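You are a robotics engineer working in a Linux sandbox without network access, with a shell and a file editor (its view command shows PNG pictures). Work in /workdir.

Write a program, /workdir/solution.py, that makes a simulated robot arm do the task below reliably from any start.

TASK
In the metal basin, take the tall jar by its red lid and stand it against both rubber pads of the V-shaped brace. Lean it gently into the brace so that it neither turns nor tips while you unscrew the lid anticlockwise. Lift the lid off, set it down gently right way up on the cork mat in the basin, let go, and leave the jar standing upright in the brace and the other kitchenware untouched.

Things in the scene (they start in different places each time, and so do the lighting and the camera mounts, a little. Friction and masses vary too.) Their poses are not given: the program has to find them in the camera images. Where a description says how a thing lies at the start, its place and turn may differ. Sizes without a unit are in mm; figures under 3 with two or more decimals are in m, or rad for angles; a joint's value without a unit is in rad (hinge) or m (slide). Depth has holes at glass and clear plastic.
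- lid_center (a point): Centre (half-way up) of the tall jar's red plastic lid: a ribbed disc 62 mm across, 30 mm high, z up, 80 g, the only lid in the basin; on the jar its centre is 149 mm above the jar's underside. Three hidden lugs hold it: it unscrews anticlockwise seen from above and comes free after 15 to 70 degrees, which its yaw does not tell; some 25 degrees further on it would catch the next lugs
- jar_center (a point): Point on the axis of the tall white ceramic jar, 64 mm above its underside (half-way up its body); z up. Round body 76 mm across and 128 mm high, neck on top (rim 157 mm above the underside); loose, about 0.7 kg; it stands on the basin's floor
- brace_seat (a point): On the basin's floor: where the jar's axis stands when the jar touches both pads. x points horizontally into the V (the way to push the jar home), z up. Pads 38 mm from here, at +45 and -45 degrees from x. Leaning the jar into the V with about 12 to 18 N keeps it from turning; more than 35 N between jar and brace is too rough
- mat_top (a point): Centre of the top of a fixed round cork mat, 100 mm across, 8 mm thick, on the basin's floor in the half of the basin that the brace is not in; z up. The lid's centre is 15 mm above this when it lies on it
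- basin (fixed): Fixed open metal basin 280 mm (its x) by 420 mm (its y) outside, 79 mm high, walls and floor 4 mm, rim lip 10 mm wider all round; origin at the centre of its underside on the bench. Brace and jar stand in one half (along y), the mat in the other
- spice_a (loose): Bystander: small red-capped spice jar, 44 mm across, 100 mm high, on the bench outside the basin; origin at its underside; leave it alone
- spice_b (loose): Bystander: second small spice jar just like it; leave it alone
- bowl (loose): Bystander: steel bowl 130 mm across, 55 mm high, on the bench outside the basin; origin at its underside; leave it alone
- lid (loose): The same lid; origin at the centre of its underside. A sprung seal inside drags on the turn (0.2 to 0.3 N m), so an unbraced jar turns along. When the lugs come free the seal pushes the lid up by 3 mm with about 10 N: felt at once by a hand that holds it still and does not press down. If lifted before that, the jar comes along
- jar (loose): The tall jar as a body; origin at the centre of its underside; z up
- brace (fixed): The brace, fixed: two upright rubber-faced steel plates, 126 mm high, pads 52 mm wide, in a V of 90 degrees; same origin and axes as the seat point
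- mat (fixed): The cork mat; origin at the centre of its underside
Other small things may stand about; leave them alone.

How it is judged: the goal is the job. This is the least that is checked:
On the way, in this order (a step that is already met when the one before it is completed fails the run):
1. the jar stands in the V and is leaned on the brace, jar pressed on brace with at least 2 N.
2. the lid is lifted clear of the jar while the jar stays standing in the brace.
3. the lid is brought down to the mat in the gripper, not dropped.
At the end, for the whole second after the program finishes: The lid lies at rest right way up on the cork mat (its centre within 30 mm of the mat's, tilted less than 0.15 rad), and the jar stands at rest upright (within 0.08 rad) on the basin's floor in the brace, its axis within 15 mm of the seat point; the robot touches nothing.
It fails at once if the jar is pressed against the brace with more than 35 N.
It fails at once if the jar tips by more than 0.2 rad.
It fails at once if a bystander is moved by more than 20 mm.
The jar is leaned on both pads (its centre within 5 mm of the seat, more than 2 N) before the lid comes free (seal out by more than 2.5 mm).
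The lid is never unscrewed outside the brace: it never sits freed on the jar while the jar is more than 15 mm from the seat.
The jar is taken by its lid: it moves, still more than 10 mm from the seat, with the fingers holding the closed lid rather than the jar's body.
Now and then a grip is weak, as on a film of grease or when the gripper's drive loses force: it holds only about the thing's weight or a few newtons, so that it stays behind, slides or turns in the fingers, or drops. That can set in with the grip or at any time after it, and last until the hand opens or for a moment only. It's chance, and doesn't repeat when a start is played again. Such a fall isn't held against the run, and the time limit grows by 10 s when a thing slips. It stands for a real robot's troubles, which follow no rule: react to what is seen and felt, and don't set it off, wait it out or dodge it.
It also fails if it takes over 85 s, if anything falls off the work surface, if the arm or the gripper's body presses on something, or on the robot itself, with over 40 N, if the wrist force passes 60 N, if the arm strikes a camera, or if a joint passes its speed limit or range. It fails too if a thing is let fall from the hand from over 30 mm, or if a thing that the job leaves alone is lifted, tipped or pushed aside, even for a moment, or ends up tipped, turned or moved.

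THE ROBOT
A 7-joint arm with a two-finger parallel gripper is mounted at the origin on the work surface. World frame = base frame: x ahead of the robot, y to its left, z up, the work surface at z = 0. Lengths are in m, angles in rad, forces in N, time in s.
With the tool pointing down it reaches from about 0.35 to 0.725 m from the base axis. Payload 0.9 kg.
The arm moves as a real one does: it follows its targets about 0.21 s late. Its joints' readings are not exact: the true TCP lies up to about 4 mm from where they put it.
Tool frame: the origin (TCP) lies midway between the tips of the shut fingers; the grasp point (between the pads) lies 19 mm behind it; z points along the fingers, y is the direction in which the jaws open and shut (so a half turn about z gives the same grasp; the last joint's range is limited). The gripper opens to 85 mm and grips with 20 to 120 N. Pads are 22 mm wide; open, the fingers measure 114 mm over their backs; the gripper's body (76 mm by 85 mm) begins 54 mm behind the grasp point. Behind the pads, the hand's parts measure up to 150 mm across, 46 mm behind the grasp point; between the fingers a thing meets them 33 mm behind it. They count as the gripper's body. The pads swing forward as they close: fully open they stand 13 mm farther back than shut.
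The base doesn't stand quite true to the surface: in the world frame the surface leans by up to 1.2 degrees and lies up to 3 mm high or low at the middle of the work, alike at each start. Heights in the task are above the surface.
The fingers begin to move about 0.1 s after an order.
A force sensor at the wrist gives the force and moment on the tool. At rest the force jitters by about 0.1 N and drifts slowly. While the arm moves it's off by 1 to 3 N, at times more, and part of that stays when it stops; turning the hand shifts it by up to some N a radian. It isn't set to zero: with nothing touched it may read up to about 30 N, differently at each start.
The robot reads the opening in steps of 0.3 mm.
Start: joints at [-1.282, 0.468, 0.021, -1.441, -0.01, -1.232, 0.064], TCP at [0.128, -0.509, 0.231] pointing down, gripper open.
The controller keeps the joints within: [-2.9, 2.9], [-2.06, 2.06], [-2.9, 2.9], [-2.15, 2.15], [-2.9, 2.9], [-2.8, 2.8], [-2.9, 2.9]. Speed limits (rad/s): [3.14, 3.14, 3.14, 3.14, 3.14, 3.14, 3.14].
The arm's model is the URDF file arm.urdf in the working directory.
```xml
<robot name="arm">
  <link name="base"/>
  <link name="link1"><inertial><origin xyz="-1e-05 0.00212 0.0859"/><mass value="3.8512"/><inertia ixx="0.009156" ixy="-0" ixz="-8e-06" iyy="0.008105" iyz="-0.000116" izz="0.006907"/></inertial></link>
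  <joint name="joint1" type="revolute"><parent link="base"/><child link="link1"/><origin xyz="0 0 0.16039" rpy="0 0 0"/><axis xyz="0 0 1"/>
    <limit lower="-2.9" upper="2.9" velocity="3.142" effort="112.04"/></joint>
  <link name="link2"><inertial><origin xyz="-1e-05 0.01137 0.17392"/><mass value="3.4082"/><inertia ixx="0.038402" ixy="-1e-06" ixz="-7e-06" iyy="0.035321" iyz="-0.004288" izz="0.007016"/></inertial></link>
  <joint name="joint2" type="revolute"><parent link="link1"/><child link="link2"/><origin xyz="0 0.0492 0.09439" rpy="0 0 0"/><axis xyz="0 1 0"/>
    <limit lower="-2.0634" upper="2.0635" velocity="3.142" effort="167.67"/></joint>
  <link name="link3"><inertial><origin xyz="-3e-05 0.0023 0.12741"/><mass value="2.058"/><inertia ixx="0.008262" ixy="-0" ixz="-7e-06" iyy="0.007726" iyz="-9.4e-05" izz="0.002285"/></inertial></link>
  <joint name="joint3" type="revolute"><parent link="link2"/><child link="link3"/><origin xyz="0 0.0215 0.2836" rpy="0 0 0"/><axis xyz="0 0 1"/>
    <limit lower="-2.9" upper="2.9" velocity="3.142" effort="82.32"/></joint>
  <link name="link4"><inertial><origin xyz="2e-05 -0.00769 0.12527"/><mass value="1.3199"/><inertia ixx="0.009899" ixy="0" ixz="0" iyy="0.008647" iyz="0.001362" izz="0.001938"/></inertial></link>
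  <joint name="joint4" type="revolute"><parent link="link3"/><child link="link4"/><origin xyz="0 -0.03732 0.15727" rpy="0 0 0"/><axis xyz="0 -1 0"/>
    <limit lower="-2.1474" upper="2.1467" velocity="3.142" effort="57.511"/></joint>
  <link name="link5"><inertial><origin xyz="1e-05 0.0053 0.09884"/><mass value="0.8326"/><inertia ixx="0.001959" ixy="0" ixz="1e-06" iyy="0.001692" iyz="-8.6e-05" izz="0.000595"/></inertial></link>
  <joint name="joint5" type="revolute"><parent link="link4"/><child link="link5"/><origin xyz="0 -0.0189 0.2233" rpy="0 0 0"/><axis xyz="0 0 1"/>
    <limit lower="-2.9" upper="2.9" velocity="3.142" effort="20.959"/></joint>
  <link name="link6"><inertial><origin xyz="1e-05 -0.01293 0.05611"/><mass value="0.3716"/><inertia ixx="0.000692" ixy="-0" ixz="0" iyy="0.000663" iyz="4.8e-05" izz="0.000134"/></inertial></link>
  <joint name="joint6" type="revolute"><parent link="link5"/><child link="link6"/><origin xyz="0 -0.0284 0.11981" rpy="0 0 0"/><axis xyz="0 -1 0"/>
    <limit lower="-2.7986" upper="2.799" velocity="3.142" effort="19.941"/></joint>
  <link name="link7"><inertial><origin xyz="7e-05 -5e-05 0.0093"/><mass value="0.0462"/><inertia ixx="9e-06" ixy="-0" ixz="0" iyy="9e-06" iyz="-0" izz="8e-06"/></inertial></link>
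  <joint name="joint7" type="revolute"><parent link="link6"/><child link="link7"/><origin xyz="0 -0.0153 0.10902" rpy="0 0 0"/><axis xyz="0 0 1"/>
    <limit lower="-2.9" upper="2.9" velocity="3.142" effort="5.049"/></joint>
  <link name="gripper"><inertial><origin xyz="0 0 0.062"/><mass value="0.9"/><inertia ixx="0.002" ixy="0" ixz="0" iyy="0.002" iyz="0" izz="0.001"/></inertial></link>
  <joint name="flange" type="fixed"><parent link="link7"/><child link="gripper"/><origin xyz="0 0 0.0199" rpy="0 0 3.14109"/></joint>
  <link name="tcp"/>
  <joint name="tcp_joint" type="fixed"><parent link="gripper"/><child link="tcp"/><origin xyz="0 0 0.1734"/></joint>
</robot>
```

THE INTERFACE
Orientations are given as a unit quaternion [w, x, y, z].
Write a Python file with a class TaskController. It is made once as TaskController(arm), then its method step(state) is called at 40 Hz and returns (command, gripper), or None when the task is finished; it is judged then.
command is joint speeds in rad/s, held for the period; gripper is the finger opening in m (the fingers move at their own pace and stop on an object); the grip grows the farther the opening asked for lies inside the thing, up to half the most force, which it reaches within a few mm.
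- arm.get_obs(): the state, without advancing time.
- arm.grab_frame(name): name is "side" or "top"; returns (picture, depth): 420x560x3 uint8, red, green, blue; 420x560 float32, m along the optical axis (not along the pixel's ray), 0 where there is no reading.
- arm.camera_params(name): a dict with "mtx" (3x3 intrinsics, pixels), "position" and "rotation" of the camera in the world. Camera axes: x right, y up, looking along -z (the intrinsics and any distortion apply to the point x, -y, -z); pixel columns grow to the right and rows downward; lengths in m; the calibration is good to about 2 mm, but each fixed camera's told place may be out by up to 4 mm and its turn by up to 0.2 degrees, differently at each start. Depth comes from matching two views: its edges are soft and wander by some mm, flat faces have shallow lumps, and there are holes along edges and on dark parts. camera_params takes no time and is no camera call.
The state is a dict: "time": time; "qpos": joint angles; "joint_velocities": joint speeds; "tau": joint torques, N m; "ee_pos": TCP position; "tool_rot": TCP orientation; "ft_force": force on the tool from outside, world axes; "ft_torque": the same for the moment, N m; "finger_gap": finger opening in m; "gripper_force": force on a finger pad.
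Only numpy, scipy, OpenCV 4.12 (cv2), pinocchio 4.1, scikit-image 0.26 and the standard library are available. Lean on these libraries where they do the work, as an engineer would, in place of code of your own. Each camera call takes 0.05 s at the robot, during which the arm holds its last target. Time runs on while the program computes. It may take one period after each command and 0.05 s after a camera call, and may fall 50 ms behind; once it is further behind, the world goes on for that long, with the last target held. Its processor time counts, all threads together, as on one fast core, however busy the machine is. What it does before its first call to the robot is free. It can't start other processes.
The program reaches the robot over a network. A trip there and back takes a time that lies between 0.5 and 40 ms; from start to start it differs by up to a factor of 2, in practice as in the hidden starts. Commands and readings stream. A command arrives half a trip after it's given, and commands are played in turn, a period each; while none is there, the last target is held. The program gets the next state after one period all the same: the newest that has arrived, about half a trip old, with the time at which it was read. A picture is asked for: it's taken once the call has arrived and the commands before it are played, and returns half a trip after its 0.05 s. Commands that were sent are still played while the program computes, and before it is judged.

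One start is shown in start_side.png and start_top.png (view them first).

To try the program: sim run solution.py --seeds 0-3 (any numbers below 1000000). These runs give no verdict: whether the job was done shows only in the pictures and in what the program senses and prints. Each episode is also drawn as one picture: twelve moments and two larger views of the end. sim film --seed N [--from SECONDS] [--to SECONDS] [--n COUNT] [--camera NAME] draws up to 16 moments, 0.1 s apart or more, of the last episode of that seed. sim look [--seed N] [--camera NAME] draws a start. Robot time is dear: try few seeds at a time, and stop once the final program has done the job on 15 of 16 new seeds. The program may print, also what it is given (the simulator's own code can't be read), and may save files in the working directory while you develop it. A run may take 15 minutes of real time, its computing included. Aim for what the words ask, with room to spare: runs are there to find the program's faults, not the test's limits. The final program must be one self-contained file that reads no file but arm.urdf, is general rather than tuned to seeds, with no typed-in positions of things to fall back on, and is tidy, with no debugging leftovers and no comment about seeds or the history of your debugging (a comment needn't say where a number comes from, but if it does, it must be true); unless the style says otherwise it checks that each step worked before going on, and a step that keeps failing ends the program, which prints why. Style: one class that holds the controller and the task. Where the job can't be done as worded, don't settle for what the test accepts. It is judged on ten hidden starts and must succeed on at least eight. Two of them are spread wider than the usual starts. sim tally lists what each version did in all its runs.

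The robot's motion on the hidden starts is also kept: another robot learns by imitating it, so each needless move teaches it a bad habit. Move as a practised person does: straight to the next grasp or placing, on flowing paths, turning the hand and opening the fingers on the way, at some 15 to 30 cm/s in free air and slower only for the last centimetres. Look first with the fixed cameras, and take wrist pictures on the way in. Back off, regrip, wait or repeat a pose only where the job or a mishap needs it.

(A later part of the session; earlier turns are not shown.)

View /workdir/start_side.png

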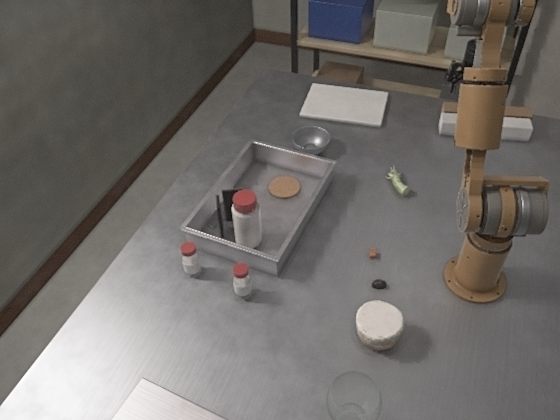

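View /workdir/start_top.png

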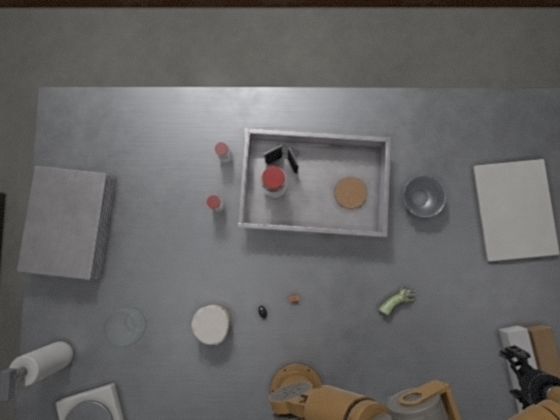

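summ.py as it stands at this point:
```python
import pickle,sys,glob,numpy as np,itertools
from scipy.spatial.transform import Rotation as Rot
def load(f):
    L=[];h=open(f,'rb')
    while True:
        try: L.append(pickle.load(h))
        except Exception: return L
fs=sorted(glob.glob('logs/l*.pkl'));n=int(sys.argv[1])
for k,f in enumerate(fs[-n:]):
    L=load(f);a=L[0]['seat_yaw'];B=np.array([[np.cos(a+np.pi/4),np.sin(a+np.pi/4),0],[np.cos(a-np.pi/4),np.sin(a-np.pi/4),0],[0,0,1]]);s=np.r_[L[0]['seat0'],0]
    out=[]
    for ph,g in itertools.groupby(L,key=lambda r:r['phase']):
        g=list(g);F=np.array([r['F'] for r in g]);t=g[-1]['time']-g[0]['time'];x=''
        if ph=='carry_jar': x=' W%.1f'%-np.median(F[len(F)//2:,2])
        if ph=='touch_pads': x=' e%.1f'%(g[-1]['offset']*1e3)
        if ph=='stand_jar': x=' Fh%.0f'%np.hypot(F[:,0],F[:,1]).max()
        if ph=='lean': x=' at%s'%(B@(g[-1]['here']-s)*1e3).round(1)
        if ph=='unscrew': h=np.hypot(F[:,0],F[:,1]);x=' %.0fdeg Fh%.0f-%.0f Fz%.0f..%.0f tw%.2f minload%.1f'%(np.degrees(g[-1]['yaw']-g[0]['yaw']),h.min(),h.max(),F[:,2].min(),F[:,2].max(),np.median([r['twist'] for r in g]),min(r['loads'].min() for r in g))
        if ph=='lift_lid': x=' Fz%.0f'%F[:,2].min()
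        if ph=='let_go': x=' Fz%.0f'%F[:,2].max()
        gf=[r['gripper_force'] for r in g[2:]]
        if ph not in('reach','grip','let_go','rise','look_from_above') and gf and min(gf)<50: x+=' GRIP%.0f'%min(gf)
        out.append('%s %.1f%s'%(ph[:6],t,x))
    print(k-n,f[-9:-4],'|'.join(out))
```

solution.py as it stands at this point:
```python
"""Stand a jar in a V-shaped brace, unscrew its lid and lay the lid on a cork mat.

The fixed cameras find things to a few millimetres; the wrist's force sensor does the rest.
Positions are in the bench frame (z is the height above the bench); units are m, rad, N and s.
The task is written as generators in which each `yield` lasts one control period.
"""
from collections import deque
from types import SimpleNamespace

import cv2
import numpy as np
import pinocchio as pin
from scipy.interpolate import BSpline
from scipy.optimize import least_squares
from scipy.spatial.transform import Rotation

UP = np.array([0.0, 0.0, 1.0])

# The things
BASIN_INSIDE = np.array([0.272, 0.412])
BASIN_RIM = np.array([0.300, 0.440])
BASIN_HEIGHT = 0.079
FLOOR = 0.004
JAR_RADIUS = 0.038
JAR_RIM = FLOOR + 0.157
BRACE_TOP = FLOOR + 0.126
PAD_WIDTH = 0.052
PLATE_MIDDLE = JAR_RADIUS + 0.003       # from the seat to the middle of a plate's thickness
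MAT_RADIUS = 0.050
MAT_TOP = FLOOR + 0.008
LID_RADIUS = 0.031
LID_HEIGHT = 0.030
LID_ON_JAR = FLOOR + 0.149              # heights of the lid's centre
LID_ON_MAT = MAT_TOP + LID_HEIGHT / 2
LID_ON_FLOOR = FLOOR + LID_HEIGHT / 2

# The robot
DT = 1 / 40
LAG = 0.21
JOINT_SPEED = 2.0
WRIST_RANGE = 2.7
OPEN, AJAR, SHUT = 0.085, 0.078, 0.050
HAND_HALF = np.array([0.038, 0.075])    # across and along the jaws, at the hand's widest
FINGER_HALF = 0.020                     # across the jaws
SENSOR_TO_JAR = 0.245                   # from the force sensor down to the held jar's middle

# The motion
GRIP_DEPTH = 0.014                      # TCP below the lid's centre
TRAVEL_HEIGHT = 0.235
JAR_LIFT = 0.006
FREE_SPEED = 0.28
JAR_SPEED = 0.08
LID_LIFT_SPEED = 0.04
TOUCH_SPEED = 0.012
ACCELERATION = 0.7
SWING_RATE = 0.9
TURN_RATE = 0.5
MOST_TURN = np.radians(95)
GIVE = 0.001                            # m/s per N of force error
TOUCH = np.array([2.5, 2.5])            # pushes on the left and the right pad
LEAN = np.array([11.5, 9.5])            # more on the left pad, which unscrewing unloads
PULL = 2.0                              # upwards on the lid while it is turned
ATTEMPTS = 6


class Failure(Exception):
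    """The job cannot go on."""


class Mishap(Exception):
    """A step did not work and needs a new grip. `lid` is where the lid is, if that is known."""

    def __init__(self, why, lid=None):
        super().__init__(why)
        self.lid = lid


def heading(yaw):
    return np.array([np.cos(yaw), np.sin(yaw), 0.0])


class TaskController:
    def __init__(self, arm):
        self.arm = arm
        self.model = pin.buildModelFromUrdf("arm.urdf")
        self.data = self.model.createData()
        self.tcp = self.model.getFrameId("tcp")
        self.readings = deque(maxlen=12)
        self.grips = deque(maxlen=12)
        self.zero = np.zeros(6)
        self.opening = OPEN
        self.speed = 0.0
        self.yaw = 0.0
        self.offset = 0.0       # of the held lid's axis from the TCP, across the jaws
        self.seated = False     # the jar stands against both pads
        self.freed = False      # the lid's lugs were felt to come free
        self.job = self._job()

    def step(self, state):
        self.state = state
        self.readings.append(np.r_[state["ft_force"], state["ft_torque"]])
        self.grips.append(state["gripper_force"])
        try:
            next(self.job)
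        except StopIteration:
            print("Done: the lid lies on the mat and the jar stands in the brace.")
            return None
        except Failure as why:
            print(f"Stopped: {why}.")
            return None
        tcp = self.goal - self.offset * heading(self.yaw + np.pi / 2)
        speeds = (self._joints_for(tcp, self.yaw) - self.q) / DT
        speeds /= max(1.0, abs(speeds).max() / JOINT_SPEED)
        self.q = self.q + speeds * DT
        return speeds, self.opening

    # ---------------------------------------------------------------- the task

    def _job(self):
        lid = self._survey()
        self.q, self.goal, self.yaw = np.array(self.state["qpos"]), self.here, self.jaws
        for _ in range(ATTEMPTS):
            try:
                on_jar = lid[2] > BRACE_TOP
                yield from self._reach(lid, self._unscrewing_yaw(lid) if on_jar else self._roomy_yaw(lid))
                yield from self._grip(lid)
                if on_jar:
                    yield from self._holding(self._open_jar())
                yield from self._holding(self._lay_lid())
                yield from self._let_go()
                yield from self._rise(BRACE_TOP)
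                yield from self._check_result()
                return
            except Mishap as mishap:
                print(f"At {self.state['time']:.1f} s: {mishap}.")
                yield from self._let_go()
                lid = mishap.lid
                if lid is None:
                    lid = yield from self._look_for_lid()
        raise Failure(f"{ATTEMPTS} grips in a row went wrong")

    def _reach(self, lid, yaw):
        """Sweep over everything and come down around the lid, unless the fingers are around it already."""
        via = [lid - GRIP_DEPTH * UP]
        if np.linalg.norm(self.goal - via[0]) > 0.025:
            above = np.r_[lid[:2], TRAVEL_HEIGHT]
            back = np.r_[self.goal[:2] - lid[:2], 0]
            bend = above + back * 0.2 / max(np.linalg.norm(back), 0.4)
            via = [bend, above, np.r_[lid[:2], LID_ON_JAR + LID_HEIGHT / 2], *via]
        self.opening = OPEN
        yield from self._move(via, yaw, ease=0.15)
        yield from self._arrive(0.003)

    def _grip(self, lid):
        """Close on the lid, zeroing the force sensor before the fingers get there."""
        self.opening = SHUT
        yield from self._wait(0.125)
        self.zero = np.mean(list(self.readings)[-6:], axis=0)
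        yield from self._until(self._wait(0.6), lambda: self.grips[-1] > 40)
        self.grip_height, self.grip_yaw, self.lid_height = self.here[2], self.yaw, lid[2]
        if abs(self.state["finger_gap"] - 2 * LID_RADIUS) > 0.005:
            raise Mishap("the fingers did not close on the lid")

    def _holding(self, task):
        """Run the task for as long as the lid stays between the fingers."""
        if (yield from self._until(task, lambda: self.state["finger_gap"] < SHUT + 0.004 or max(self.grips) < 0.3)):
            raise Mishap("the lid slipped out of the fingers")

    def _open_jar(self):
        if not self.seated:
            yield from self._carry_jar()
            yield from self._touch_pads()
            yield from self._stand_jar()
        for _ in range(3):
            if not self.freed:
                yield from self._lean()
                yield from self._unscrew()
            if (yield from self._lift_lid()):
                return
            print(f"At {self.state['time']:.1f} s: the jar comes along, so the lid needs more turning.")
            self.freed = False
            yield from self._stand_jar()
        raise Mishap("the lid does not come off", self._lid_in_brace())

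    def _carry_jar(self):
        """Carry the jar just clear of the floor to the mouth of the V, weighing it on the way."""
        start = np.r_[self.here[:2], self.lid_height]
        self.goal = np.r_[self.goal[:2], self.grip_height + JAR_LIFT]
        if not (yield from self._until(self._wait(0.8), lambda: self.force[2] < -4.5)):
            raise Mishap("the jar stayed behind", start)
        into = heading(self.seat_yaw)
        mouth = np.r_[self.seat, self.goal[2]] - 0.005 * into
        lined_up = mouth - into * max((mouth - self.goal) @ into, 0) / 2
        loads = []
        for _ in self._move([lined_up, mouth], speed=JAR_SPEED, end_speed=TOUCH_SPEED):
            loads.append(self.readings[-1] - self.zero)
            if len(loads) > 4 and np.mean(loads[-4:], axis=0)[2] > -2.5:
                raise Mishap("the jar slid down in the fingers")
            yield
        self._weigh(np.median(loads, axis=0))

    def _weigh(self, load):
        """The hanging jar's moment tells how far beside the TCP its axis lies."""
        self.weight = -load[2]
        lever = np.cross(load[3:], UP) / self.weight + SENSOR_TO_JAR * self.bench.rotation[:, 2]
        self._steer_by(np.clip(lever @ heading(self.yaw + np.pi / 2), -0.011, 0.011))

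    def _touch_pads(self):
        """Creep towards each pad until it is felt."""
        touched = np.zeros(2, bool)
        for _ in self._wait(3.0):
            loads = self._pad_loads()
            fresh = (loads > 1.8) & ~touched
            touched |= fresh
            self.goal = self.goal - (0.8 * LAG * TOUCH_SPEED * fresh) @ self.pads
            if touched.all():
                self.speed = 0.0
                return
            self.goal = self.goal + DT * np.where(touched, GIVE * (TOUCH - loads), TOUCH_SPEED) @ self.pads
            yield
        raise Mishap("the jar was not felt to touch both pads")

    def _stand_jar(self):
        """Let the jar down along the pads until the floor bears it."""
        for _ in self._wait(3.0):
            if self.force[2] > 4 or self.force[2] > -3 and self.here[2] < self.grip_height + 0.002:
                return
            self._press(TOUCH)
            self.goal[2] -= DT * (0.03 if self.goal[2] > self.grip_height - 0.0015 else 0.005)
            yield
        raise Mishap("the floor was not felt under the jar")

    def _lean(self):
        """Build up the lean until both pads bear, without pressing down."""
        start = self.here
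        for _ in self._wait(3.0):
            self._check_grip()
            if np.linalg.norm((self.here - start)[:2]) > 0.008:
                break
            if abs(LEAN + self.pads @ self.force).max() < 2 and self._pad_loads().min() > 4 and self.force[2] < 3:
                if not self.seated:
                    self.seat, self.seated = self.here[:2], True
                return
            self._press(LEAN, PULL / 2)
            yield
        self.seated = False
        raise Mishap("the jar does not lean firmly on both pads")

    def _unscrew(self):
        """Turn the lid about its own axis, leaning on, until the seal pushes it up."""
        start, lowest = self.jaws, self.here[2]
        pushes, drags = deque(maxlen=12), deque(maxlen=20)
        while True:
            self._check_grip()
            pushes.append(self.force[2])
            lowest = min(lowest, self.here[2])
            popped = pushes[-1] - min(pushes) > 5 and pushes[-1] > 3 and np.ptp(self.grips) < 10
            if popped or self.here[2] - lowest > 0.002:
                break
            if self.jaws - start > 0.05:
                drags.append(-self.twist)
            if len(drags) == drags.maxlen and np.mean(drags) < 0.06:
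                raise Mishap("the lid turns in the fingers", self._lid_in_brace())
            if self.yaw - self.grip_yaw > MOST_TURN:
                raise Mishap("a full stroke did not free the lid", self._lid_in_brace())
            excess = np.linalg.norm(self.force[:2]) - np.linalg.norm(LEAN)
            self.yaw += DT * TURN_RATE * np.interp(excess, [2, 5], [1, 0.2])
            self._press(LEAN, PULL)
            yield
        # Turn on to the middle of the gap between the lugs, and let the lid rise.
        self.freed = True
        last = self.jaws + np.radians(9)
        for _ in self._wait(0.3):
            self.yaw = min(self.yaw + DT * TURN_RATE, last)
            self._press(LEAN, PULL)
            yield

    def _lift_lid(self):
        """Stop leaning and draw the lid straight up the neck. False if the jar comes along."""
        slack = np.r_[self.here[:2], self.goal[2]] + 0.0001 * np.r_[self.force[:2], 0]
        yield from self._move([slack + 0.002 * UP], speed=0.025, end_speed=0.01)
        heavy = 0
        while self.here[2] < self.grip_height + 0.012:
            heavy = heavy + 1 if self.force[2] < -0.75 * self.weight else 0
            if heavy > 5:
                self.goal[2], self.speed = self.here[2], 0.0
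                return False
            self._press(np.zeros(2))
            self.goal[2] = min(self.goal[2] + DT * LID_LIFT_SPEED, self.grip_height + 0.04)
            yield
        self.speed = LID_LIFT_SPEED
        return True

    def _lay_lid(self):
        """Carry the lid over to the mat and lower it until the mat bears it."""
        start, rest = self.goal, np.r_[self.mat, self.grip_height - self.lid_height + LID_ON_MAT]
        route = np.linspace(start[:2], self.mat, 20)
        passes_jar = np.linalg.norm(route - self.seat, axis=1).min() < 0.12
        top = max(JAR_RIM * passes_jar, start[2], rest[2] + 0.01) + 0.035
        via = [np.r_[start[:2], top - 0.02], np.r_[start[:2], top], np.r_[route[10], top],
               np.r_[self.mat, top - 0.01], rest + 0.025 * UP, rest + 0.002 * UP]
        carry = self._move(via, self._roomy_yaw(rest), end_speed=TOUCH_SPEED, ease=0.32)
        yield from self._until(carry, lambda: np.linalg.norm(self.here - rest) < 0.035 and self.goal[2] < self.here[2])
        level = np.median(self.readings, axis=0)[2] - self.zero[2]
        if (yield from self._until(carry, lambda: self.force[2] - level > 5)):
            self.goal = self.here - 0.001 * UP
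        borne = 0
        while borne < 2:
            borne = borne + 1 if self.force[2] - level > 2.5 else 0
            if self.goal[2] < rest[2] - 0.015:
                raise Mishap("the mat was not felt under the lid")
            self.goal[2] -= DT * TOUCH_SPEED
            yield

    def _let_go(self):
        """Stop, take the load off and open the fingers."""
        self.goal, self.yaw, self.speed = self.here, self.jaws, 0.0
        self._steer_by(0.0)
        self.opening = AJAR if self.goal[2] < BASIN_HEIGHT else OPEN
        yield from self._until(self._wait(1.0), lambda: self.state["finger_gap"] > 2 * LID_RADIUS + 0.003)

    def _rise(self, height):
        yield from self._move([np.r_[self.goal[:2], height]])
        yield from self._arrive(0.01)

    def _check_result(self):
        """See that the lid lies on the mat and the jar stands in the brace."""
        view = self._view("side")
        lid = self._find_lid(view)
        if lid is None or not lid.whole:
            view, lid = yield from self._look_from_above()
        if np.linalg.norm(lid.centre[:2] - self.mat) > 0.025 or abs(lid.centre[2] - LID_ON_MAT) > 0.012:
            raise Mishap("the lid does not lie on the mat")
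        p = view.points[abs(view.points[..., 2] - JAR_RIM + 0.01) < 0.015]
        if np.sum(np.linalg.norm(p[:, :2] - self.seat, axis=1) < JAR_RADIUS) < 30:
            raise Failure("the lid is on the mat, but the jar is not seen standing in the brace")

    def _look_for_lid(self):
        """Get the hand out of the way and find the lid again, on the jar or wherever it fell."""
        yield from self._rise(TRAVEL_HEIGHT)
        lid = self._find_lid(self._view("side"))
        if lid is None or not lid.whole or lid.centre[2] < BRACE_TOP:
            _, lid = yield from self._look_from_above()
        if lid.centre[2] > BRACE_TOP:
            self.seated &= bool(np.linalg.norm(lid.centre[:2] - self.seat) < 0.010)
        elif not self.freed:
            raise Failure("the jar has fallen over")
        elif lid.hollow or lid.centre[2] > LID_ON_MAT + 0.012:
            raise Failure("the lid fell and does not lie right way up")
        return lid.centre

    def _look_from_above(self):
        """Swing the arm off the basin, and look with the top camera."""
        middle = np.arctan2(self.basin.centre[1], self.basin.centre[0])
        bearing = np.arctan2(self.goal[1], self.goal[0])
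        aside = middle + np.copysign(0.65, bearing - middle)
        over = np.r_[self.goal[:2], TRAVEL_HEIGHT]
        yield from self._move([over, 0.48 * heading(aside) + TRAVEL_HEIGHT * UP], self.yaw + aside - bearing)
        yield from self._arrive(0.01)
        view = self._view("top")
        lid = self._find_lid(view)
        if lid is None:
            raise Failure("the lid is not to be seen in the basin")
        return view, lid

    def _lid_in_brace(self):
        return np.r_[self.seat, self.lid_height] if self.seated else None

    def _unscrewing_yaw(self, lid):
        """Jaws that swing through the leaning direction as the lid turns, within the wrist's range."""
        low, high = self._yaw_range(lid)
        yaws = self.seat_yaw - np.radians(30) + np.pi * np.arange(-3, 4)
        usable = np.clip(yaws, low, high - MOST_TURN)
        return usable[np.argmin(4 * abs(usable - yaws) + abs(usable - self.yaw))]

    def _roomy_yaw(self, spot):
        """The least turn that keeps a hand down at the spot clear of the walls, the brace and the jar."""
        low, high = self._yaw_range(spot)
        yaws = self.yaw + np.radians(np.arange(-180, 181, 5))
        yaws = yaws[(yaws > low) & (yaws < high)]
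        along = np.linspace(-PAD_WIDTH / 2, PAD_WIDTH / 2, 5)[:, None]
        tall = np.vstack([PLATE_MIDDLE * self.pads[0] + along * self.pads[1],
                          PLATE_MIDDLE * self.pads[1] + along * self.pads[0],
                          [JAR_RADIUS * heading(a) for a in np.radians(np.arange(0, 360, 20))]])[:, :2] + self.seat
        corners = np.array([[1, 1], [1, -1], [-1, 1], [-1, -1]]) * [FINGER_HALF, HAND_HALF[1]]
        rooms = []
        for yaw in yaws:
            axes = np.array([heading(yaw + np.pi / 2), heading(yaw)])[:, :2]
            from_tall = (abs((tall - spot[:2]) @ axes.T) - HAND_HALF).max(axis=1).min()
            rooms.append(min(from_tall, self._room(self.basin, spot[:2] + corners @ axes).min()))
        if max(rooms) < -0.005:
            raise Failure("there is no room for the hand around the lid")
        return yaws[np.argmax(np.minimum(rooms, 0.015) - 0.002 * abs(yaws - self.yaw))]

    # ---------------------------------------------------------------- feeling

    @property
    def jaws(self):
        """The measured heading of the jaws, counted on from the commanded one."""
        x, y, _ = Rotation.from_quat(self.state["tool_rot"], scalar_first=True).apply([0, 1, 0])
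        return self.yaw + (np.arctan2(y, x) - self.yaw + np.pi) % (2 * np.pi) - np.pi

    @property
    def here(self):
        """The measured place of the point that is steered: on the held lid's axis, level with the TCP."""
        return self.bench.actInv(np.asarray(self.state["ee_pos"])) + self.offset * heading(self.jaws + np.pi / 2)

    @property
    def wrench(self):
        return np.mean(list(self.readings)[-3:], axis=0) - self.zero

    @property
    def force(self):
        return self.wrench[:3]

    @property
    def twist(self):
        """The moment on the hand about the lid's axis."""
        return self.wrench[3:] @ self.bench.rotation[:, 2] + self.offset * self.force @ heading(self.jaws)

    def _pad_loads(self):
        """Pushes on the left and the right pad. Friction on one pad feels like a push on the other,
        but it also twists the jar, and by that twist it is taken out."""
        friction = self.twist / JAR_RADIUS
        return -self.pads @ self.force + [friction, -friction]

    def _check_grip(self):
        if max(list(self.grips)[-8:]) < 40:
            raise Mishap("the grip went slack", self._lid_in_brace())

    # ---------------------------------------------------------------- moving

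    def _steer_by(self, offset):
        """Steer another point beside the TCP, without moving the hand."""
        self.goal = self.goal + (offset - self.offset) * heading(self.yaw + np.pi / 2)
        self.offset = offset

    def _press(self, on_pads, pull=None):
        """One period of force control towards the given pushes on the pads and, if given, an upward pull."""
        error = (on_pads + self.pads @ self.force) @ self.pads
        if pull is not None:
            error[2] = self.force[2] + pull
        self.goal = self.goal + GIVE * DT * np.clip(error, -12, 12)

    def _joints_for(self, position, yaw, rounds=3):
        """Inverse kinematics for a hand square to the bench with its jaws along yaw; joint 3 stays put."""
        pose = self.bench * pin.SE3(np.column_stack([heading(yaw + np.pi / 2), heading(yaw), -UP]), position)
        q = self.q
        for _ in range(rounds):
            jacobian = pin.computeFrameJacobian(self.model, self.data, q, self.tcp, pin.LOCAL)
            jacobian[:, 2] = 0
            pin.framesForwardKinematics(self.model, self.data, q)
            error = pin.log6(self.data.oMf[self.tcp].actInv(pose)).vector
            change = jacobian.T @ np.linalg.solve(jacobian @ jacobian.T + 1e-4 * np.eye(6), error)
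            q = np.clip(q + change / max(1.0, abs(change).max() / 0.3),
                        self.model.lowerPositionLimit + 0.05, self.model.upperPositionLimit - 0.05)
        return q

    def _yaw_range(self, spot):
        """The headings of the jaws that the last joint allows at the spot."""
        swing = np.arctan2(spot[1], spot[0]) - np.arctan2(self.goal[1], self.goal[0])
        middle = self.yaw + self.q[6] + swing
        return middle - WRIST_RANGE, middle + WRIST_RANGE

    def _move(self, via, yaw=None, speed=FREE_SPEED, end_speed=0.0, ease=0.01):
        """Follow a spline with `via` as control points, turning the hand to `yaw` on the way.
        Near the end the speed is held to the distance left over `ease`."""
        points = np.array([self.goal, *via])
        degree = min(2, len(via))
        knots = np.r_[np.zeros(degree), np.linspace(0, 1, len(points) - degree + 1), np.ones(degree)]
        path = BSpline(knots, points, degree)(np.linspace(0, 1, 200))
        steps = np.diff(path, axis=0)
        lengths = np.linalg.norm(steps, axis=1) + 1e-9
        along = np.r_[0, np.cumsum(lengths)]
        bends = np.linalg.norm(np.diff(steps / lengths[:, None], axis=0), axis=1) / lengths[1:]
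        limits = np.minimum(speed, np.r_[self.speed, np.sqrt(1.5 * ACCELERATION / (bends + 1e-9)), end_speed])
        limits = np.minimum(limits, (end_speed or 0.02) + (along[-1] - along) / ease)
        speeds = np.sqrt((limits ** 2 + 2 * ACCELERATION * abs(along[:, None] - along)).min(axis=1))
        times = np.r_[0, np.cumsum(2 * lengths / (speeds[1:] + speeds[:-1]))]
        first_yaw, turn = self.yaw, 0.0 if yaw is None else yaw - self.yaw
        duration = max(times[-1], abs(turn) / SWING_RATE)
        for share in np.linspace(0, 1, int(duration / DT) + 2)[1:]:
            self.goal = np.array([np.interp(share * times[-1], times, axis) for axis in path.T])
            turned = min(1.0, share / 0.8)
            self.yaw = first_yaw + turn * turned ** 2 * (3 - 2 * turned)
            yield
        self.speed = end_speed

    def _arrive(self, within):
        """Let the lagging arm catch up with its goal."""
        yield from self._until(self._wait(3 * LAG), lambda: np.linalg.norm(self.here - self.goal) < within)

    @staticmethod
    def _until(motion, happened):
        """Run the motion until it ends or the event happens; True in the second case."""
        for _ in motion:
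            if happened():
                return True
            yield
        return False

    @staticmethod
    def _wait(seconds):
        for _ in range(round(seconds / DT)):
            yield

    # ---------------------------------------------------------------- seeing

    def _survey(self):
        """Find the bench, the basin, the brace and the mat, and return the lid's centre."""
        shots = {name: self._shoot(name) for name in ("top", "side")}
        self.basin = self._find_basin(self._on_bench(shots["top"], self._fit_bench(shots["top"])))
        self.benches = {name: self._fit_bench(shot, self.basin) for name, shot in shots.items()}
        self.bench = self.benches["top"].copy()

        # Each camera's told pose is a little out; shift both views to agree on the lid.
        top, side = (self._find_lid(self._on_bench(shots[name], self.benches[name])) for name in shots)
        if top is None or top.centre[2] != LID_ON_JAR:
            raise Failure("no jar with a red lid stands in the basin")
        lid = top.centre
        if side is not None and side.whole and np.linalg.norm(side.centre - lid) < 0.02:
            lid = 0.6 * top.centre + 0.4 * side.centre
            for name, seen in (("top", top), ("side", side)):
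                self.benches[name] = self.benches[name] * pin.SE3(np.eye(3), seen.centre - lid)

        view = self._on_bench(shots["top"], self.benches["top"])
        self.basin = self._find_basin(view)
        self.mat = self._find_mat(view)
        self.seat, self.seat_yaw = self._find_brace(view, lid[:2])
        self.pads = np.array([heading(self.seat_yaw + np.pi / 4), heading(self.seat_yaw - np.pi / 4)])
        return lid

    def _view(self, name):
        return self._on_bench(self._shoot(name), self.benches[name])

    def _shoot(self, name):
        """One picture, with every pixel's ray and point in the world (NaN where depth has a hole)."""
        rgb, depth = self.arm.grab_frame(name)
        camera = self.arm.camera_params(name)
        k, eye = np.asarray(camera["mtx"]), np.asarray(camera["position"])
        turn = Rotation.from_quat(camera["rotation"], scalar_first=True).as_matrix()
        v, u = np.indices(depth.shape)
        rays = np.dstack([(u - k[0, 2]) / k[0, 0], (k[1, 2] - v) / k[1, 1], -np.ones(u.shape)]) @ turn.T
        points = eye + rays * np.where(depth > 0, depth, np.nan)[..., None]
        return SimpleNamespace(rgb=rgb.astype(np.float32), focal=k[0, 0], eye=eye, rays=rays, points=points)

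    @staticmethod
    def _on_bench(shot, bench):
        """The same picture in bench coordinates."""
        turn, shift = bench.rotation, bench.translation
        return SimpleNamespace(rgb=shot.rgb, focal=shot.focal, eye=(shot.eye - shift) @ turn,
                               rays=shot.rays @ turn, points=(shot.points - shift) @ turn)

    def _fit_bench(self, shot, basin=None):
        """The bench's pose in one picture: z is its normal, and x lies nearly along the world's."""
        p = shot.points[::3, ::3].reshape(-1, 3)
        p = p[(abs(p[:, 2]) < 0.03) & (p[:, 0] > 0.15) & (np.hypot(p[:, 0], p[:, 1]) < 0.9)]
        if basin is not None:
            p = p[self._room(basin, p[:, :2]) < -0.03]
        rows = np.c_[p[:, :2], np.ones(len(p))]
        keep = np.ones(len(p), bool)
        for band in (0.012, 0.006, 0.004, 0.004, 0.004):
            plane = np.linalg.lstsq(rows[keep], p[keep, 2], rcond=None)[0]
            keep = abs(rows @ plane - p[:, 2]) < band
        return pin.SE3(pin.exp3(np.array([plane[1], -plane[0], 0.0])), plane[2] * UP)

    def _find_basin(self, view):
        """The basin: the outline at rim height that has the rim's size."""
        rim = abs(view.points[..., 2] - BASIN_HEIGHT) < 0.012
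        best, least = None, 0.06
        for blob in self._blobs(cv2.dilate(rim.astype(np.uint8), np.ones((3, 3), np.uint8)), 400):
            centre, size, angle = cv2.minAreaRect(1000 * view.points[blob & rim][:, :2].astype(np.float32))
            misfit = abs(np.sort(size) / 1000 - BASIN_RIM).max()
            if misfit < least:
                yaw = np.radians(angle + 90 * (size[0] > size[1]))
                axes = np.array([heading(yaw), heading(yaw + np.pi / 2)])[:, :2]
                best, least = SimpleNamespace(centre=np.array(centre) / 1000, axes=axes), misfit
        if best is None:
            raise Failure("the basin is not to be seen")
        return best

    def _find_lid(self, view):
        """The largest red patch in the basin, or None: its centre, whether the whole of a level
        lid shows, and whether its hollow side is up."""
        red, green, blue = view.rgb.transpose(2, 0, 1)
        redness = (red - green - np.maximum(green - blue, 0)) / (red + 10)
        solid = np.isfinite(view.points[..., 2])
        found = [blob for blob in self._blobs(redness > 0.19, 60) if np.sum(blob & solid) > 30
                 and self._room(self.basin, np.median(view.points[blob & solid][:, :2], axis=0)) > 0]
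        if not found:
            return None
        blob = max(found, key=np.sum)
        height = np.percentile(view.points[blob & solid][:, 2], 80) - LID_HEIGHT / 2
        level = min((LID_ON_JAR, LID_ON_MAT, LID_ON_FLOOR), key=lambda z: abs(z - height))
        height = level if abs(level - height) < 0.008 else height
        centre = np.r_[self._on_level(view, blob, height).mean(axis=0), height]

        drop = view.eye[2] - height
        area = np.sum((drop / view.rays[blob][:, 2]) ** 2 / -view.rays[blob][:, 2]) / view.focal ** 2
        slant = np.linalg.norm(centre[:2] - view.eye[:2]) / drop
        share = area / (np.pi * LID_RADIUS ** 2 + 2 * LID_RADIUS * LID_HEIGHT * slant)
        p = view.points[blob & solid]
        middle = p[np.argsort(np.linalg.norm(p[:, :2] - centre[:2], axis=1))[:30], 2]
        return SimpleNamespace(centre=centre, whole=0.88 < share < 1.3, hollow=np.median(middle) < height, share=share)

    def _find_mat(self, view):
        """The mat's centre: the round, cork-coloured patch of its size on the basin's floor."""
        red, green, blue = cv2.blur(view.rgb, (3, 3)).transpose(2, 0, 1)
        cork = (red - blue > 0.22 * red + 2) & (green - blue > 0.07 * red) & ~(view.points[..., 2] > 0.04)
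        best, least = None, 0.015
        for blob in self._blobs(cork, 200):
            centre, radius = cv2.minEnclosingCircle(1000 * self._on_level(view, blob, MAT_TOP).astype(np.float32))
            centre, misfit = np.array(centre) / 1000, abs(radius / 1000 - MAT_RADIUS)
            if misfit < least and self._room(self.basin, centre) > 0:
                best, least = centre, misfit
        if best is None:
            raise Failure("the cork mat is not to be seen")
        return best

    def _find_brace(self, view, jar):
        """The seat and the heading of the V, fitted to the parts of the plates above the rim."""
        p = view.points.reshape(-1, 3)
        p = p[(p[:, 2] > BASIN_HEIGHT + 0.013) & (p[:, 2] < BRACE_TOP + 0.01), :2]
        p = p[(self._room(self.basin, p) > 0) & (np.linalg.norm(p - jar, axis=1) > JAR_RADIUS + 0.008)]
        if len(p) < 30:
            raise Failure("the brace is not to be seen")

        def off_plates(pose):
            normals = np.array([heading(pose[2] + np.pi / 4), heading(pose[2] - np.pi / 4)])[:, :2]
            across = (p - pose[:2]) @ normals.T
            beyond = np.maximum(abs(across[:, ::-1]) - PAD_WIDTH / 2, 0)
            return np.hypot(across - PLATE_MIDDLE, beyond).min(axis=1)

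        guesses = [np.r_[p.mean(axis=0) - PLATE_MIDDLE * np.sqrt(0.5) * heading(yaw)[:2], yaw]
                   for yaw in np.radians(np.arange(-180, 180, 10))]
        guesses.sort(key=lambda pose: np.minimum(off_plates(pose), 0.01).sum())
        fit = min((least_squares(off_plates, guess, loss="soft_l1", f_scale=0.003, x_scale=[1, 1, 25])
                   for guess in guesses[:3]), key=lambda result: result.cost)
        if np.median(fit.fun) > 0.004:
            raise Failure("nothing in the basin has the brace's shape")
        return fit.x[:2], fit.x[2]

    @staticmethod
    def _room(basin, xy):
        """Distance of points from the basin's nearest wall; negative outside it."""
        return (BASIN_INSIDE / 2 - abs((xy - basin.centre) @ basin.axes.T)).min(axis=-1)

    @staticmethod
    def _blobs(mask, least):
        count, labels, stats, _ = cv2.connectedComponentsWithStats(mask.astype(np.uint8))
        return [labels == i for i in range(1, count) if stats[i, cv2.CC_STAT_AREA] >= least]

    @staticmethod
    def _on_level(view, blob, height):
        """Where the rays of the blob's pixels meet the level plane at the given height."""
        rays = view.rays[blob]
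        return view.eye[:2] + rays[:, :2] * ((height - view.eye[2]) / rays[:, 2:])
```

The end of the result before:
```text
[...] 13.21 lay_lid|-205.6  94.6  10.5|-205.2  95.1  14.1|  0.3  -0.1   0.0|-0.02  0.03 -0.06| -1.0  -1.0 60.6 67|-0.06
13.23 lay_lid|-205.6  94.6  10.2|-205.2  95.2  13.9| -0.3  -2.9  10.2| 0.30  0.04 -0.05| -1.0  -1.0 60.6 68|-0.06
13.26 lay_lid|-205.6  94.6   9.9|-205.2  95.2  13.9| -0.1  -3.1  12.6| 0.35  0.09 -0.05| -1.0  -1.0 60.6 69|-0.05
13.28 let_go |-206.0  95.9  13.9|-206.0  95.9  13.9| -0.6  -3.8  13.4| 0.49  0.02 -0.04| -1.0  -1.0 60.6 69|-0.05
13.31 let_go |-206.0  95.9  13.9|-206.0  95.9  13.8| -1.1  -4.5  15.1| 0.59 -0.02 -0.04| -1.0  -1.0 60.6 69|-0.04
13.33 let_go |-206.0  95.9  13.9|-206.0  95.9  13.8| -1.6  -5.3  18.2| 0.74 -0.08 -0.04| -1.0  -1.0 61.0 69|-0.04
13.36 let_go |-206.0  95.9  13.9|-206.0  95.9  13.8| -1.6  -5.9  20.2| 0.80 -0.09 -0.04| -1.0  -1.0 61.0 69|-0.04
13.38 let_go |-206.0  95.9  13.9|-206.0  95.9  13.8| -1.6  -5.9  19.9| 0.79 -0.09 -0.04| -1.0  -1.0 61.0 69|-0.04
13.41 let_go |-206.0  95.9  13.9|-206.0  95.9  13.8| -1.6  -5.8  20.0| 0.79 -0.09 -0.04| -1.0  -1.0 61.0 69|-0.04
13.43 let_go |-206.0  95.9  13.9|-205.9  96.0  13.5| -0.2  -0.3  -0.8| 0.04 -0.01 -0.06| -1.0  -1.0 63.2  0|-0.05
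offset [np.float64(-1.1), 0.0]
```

```bash
cd /workdir; python - <<'E'
s=open('solution.py').read()
def between(a,b,new):
    global s
    i=s.index(a);j=s.index(b,i);s=s[:i]+new+s[j:]
def rep(a,b):
    global s
    assert s.count(a)==1,(a,s.count(a));s=s.replace(a,b)
between("    def _open_jar(self):","    def _weigh(self",'''    def _open_jar(self):
        """Seat the jar unless it is seated, and take the lid off."""
        if not self.seated:
            yield from self._carry_jar()
            yield from self._touch_pads()
            yield from self._stand_jar()
        for _ in range(3):
            if not self.freed:
                yield from self._lean()
                yield from self._unscrew()
            if (yield from self._lift_lid()):
                return
            print(f"At {self.state['time']:.1f} s: the jar comes along, so the lid needs more turning.")
            self.freed = False
            yield from self._stand_jar()
        raise Mishap("the lid does not come off", self._lid_in_hand())

    def _carry_jar(self):
        """Carry the jar just clear of the floor to the mouth of the V, weighing it on the way."""
        lid = self._lid_in_hand()
        self.goal[2] = self.grip_height + JAR_LIFT
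        yield from self._until(self._wait(0.8), lambda: self.force[2] < -3.5 or self.slack)
        if self.force[2] >= -3.5:
            raise Mishap("the jar stayed behind", lid)
        into = heading(self.seat_yaw)
        mouth = np.r_[self.seat, self.goal[2]] - 0.005 * into
        lined_up = mouth - into * max((mouth - self.goal) @ into, 0) / 2
        loads = []
        for _ in self._move([lined_up, mouth], speed=JAR_SPEED, end_speed=TOUCH_SPEED):
            loads.append(self.readings[-1] - self.zero)
            if self.slack or len(loads) > 4 and np.mean(loads[-4:], axis=0)[2] > -2:
                moved = np.linalg.norm(self.here[:2] - lid[:2]) > 0.003
                raise Mishap("the jar slides in the fingers", None if moved else lid)
            yield
        self._weigh(np.median(loads, axis=0))

''')
rep('''        for _ in self._wait(3.0):
            loads = self._pad_loads()''','''        for _ in self._wait(3.0):
            self._check_grip()
            loads = self._pad_loads()''')
rep('''        for _ in self._wait(3.0):
            if self.force[2] > 4 or''','''        for _ in self._wait(3.0):
            self._check_grip()
            if self.force[2] > 4 or''')
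between("    def _lean(self):","    def _rise(self",'''    def _lean(self):
        """Build up the lean until both pads bear, without pressing down."""
        start = self.here[:2]
        for _ in self._wait(3.0):
            self._check_grip()
            if np.linalg.norm(self.here[:2] - start) > 0.008:
                break
            if (LEAN + self.pads @ self.force).max() < 2.5 and self._pad_loads().min() > 4 and self.force[2] < 3:
                if not self.seated:
                    self.seat, self.seated = start, True
                return
            self._press(LEAN, PULL / 2)
            yield
        self.seated = False
        raise Mishap("the jar does not lean firmly on both pads")

    def _unscrew(self):
        """Turn the lid about its own axis, leaning on, until the seal pushes it up into the yielding hand."""
        start, twist, lowest = self.jaws, self.twist, self.here[2]
        drag, pushes = 0.0, deque(maxlen=20)
        while self.here[2] - lowest < 0.002:
            self._check_grip()
            drag, lowest = max(drag, twist - self.twist), min(lowest, self.here[2])
            pushes.append(self.force[2])
            if self.jaws - start > np.radians(15) and drag < 0.08 and not self.turned:
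                raise Mishap("the fingers turn without the lid", self._lid_in_hand())
            if self.yaw - self.grip_yaw > MOST_TURN:
                raise Mishap("a full stroke did not free the lid", self._lid_in_hand())
            excess = np.linalg.norm(self.force[:2]) - np.linalg.norm(LEAN)
            self.yaw += DT * TURN_RATE * np.interp(excess, [2, 5], [1, 0.2])
            self._press(LEAN, PULL)
            yield
        # The lagging hand turns on into the gap between the lugs while the lid finishes rising.
        for _ in self._wait(LAG):
            pushes.append(self.force[2])
            self._press(LEAN, PULL)
            yield
        self.freed = max(pushes) > 2

    def _lift_lid(self):
        """Stop leaning and draw the lid straight up the neck. False if the jar comes along."""
        unloaded = np.r_[self.here[:2] + ARM_GIVE * self.force[:2], max(self.goal[2], self.grip_height) + 0.002]
        yield from self._move([unloaded], speed=0.025, end_speed=0.01)
        heavy = 0
        while self.here[2] < self.grip_height + 0.012:
            heavy = heavy + 1 if self.force[2] < -max(0.75 * self.weight, 4.5) else 0
            if heavy > 6 or self.slack:
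                self.goal[2], self.speed = self.here[2], 0.0
                if heavy > 6:
                    return False
                self.goal[2] = self.grip_height + 0.003
                yield from self._arrive(0.004)
                raise Mishap("the grip went slack", self._lid_in_hand())
            self._press(np.zeros(2))
            self.goal[2] = min(self.goal[2] + DT * LID_LIFT_SPEED, self.grip_height + 0.04)
            yield
        self.speed = LID_LIFT_SPEED
        return True

    def _lay_lid(self):
        """Carry the lid over to the mat and lower it until the mat bears it."""
        start, rest = self.goal, np.r_[self.mat, self.grip_height - self.lid_height + LID_ON_MAT]
        route = np.linspace(start[:2], self.mat, 21)
        passes_jar = np.linalg.norm(route - self.seat, axis=1).min() < 0.12
        top = max(JAR_RIM * passes_jar, start[2], rest[2] + 0.01) + 0.035
        via = [np.r_[start[:2], top - 0.02], np.r_[start[:2], top], np.r_[route[10], top],
               np.r_[self.mat, top - 0.01], rest + 0.025 * UP, rest - 0.001 * UP]
        carry = self._move(via, self._roomy_yaw(rest), end_speed=LANDING_SPEED, ease=0.3)
        slid = False
        for _ in carry:
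            slid |= self.slack
            if np.linalg.norm(self.goal[:2] - self.mat) < 0.001 and self.goal[2] < rest[2] + 0.028:
                break
            yield
        # A lid that was held weakly may hang low in the fingers, so it is lowered by feel from here.
        level = np.median(self.readings, axis=0)[2] - self.zero[2]
        if not slid and (yield from self._until(carry, lambda: self.force[2] - level > 4.5)):
            self.goal[2] = self.here[2] - 0.001
        while self.force[2] - level < 2.5 or self.here[2] - self.goal[2] > 0.008:
            if self.goal[2] < rest[2] - 0.015:
                raise Mishap("the mat was not felt under the lid")
            self.goal[2] -= DT * (TOUCH_SPEED if slid else LANDING_SPEED)
            yield

    def _let_go(self):
        """Stop, set the jar down if it hangs in the hand, and open the fingers."""
        self.goal, self.yaw, self.speed = self.here, self.jaws, 0.0
        self._steer_by(0.0)
        if not self.seated and self.force[2] < -3.5:
            self.goal[2] = self.grip_height - 0.002
            yield from self._until(self._wait(0.6), lambda: self.force[2] > -3.5)
        self.opening = AJAR if self.goal[2] < BASIN_HEIGHT else OPEN
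        yield from self._until(self._wait(1.0), lambda: self.state["finger_gap"] > 2 * LID_RADIUS + 0.003)

''')
rep(''' and drag < 0.08 and not self.turned:''',''' and drag < 0.08:''')
between("    def _check_result(self):","    def _look_for_lid",'''    def _check_result(self):
        """See that the lid lies on the mat and the jar stands in the brace."""
        def on_mat(lid):
            return (lid is not None and np.linalg.norm(lid.centre[:2] - self.mat) < 0.022
                    and abs(lid.centre[2] - LID_ON_MAT) < 0.012)

        view = self._view("side")
        if not on_mat(self._find_lid(view)):
            view, lid = yield from self._look_from_above()
            if not on_mat(lid):
                raise Mishap("the lid does not lie on the mat", self._graspable(lid))
        heights = view.points[..., 2]
        seen = np.isfinite(heights)
        at_seat = np.linalg.norm(self._on_level(view, seen, BRACE_TOP) - self.seat, axis=1) < 0.02
        if np.sum(heights[seen][at_seat] < BRACE_TOP - 0.02) > 0.5 * np.sum(at_seat):
            raise Failure("the lid is on the mat, but the jar does not stand in the brace")

''')
between("        if lid.centre[2] > BRACE_TOP:\n            self.seated","    def _look_from_above",'''        return self._graspable(lid)

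    def _graspable(self, lid):
        """The centre of a lid that was found again, if the job can go on from how it lies."""
        if lid.centre[2] > BRACE_TOP:
            self.seated &= bool(np.linalg.norm(lid.centre[:2] - self.seat) < 0.012)
            self.freed &= self.seated
        elif not self.seated:
            raise Failure("the jar has fallen over")
        elif lid.hollow or lid.centre[2] > LID_ON_MAT + 0.012:
            raise Failure("the lid fell and does not lie right way up")
        return lid.centre

''')
between("    def _lid_in_brace","    def _unscrewing_yaw",'''    def _lid_in_hand(self):
        """The centre of the lid on the standing jar, while the fingers are around it."""
        return np.r_[self.seat if self.seated else self.here[:2], self.lid_height]

''')
between("    def _check_grip","    # ---------------------------------------------------------------- moving",'''    def _check_grip(self):
        if self.slack:
            raise Mishap("the grip went slack", self._lid_in_hand())

''')
rep('''    def _pad_loads(self):''','''    @property
    def slack(self):
        return max(list(self.grips)[-5:]) < FIRM_GRIP

    def _pad_loads(self):''')
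rep("self.grips[-1] > 40)","not self.slack)")
rep("SENSOR_TO_JAR = ","FIRM_GRIP = 40.0                        # least force on a finger pad\nARM_GIVE = 0.0001                       # m per N by which a loaded hand flexes beyond what the joints read\nSENSOR_TO_JAR = ")
s=s.replace("ARM_GIVE = 0.0001                       # m per N by which a loaded hand flexes beyond what the joints read","FLEX = 0.0001                           # m per N that a loaded hand yields beyond what the joints read").replace("ARM_GIVE","FLEX")
rep("TOUCH_SPEED = 0.012\n","TOUCH_SPEED = 0.012\nLANDING_SPEED = 0.006\n")
rep("ATTEMPTS = 6","ATTEMPTS = 8")
rep(", share=share","")
rep('''            q = np.clip(q + change / max(1.0, abs(change).max() / 0.3),
                        self.model.lowerPositionLimit + 0.05, self.model.upperPositionLimit - 0.05)''','''            q = np.clip(q + change, self.lowest_q, self.highest_q)''')
rep('''        self.readings = deque''','''        self.lowest_q = self.model.lowerPositionLimit + 0.05
        self.highest_q = self.model.upperPositionLimit - 0.05
        self.highest_q[3] = -0.2    # the elbow stays bent
        self.readings = deque''')
rep("def _joints_for(self, position, yaw, rounds=3):","def _joints_for(self, position, yaw):")
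rep("for _ in range(rounds):","for _ in range(3):")
open('solution.py','w').write(s)
E
cat solution.py wrap.py > dev.py;  sim run dev.py --seeds 5-5 | grep -v drawn;  sim run dev.py --seeds 9-12 | grep -v drawn; python summ.py 5
```

```text
seed 5: ran (17.05 s, 0.07 s of it while the program computed)
  peaks (forces smoothed over 0.04 s; joint_speed as a share of its limit): {'wrist_N': 21.72, 'joint_speed': 0.39}
  printed:
    /workdir/logs/l1799214082842.pkl
    Done: the lid lies on the mat and the jar stands in the brace.
1 run
seed 9: ran (16.67 s, 0.08 s of it while the program computed)
  peaks (forces smoothed over 0.04 s; joint_speed as a share of its limit): {'wrist_N': 18.4, 'joint_speed': 0.24}
  printed:
    /workdir/logs/l1799214104532.pkl
    At 3.9 s: the jar stayed behind.
    Done: the lid lies on the mat and the jar stands in the brace.
seed 10: ran (15.2 s, 0.1 s of it while the program computed)
  peaks (forces smoothed over 0.04 s; joint_speed as a share of its limit): {'wrist_N': 19.24, 'joint_speed': 0.3}
  printed:
    /workdir/logs/l1799214104247.pkl
    Done: the lid lies on the mat and the jar stands in the brace.
seed 11: ran (16.05 s, 0.09 s of it while the program computed)
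  peaks (forces smoothed over 0.04 s; joint_speed as a share of its limit): {'wrist_N': 21.23, 'joint_speed': 0.37}
  printed:
    /workdir/logs/l1799214104474.pkl
    Done: the lid lies on the mat and the jar stands in the brace.
seed 12: ran (16.11 s, 0.07 s of it while the program computed)
  peaks (forces smoothed over 0.04 s; joint_speed as a share of its limit): {'wrist_N': 23.97, 'joint_speed': 0.46}
  printed:
    /workdir/logs/l1799214104838.pkl
    Done: the lid lies on the mat and the jar stands in the brace.
4 run
-5 82842 reach 4.0|grip 0.3|carry_ 1.1 W7.2|touch_ 1.1 e-0.1|stand_ 0.5 Fh8|lean 1.1 at[  6.2   0.9 140.9]|unscre 2.9 72deg Fh12-19 Fz-4..11 tw-0.24 minload2.0|lift_l 0.5 Fz-4|lay_li 2.8|let_go 0.1 Fz8|rise 0.9
-4 04247 reach 3.2|grip 0.3|carry_ 1.1 W7.4|touch_ 1.0 e-1.3|stand_ 0.5 Fh9|lean 1.2 at[  0.3   5.2 141. ]|unscre 1.6 39deg Fh13-17 Fz-1..10 tw-0.31 minload-0.2|lift_l 0.6 Fz-5|lay_li 2.9|let_go 0.2 Fz7|rise 0.9
-3 04474 reach 4.2|grip 0.3|carry_ 1.0 W6.8|touch_ 0.9 e-0.5|stand_ 0.6 Fh7|lean 0.9 at[  5.5   1.3 141. ]|unscre 1.9 48deg Fh13-20 Fz-2..11 tw-0.19 minload4.8|lift_l 0.6 Fz-2|lay_li 2.9|let_go 0.2 Fz6|rise 0.9
-2 04532 reach 3.2|grip 0.3|carry_ 0.3 W2.1 GRIP25|let_go 0.2 Fz-0|reach 0.5|grip 0.3|carry_ 1.3 W9.1|touch_ 0.8 e0.2|stand_ 0.6 Fh9|lean 1.2 at[ -4.2   4.3 140.7]|unscre 1.7 41deg Fh13-18 Fz-2..8 tw-0.20 minload3.4|lift_l 0.7 Fz-3|lay_li 2.9|let_go 0.2 Fz5|rise 0.9
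-1 04838 reach 3.2|grip 0.3|carry_ 1.2 W8.8|touch_ 0.9 e0.5|stand_ 0.5 Fh10|lean 1.1 at[  1.4   5.9 140.9]|unscre 2.8 74deg Fh12-18 Fz-5..11 tw-0.01 minload4.2|lift_l 0.5 Fz-4|lay_li 2.9|let_go 0.2 Fz7|rise 0.9
```

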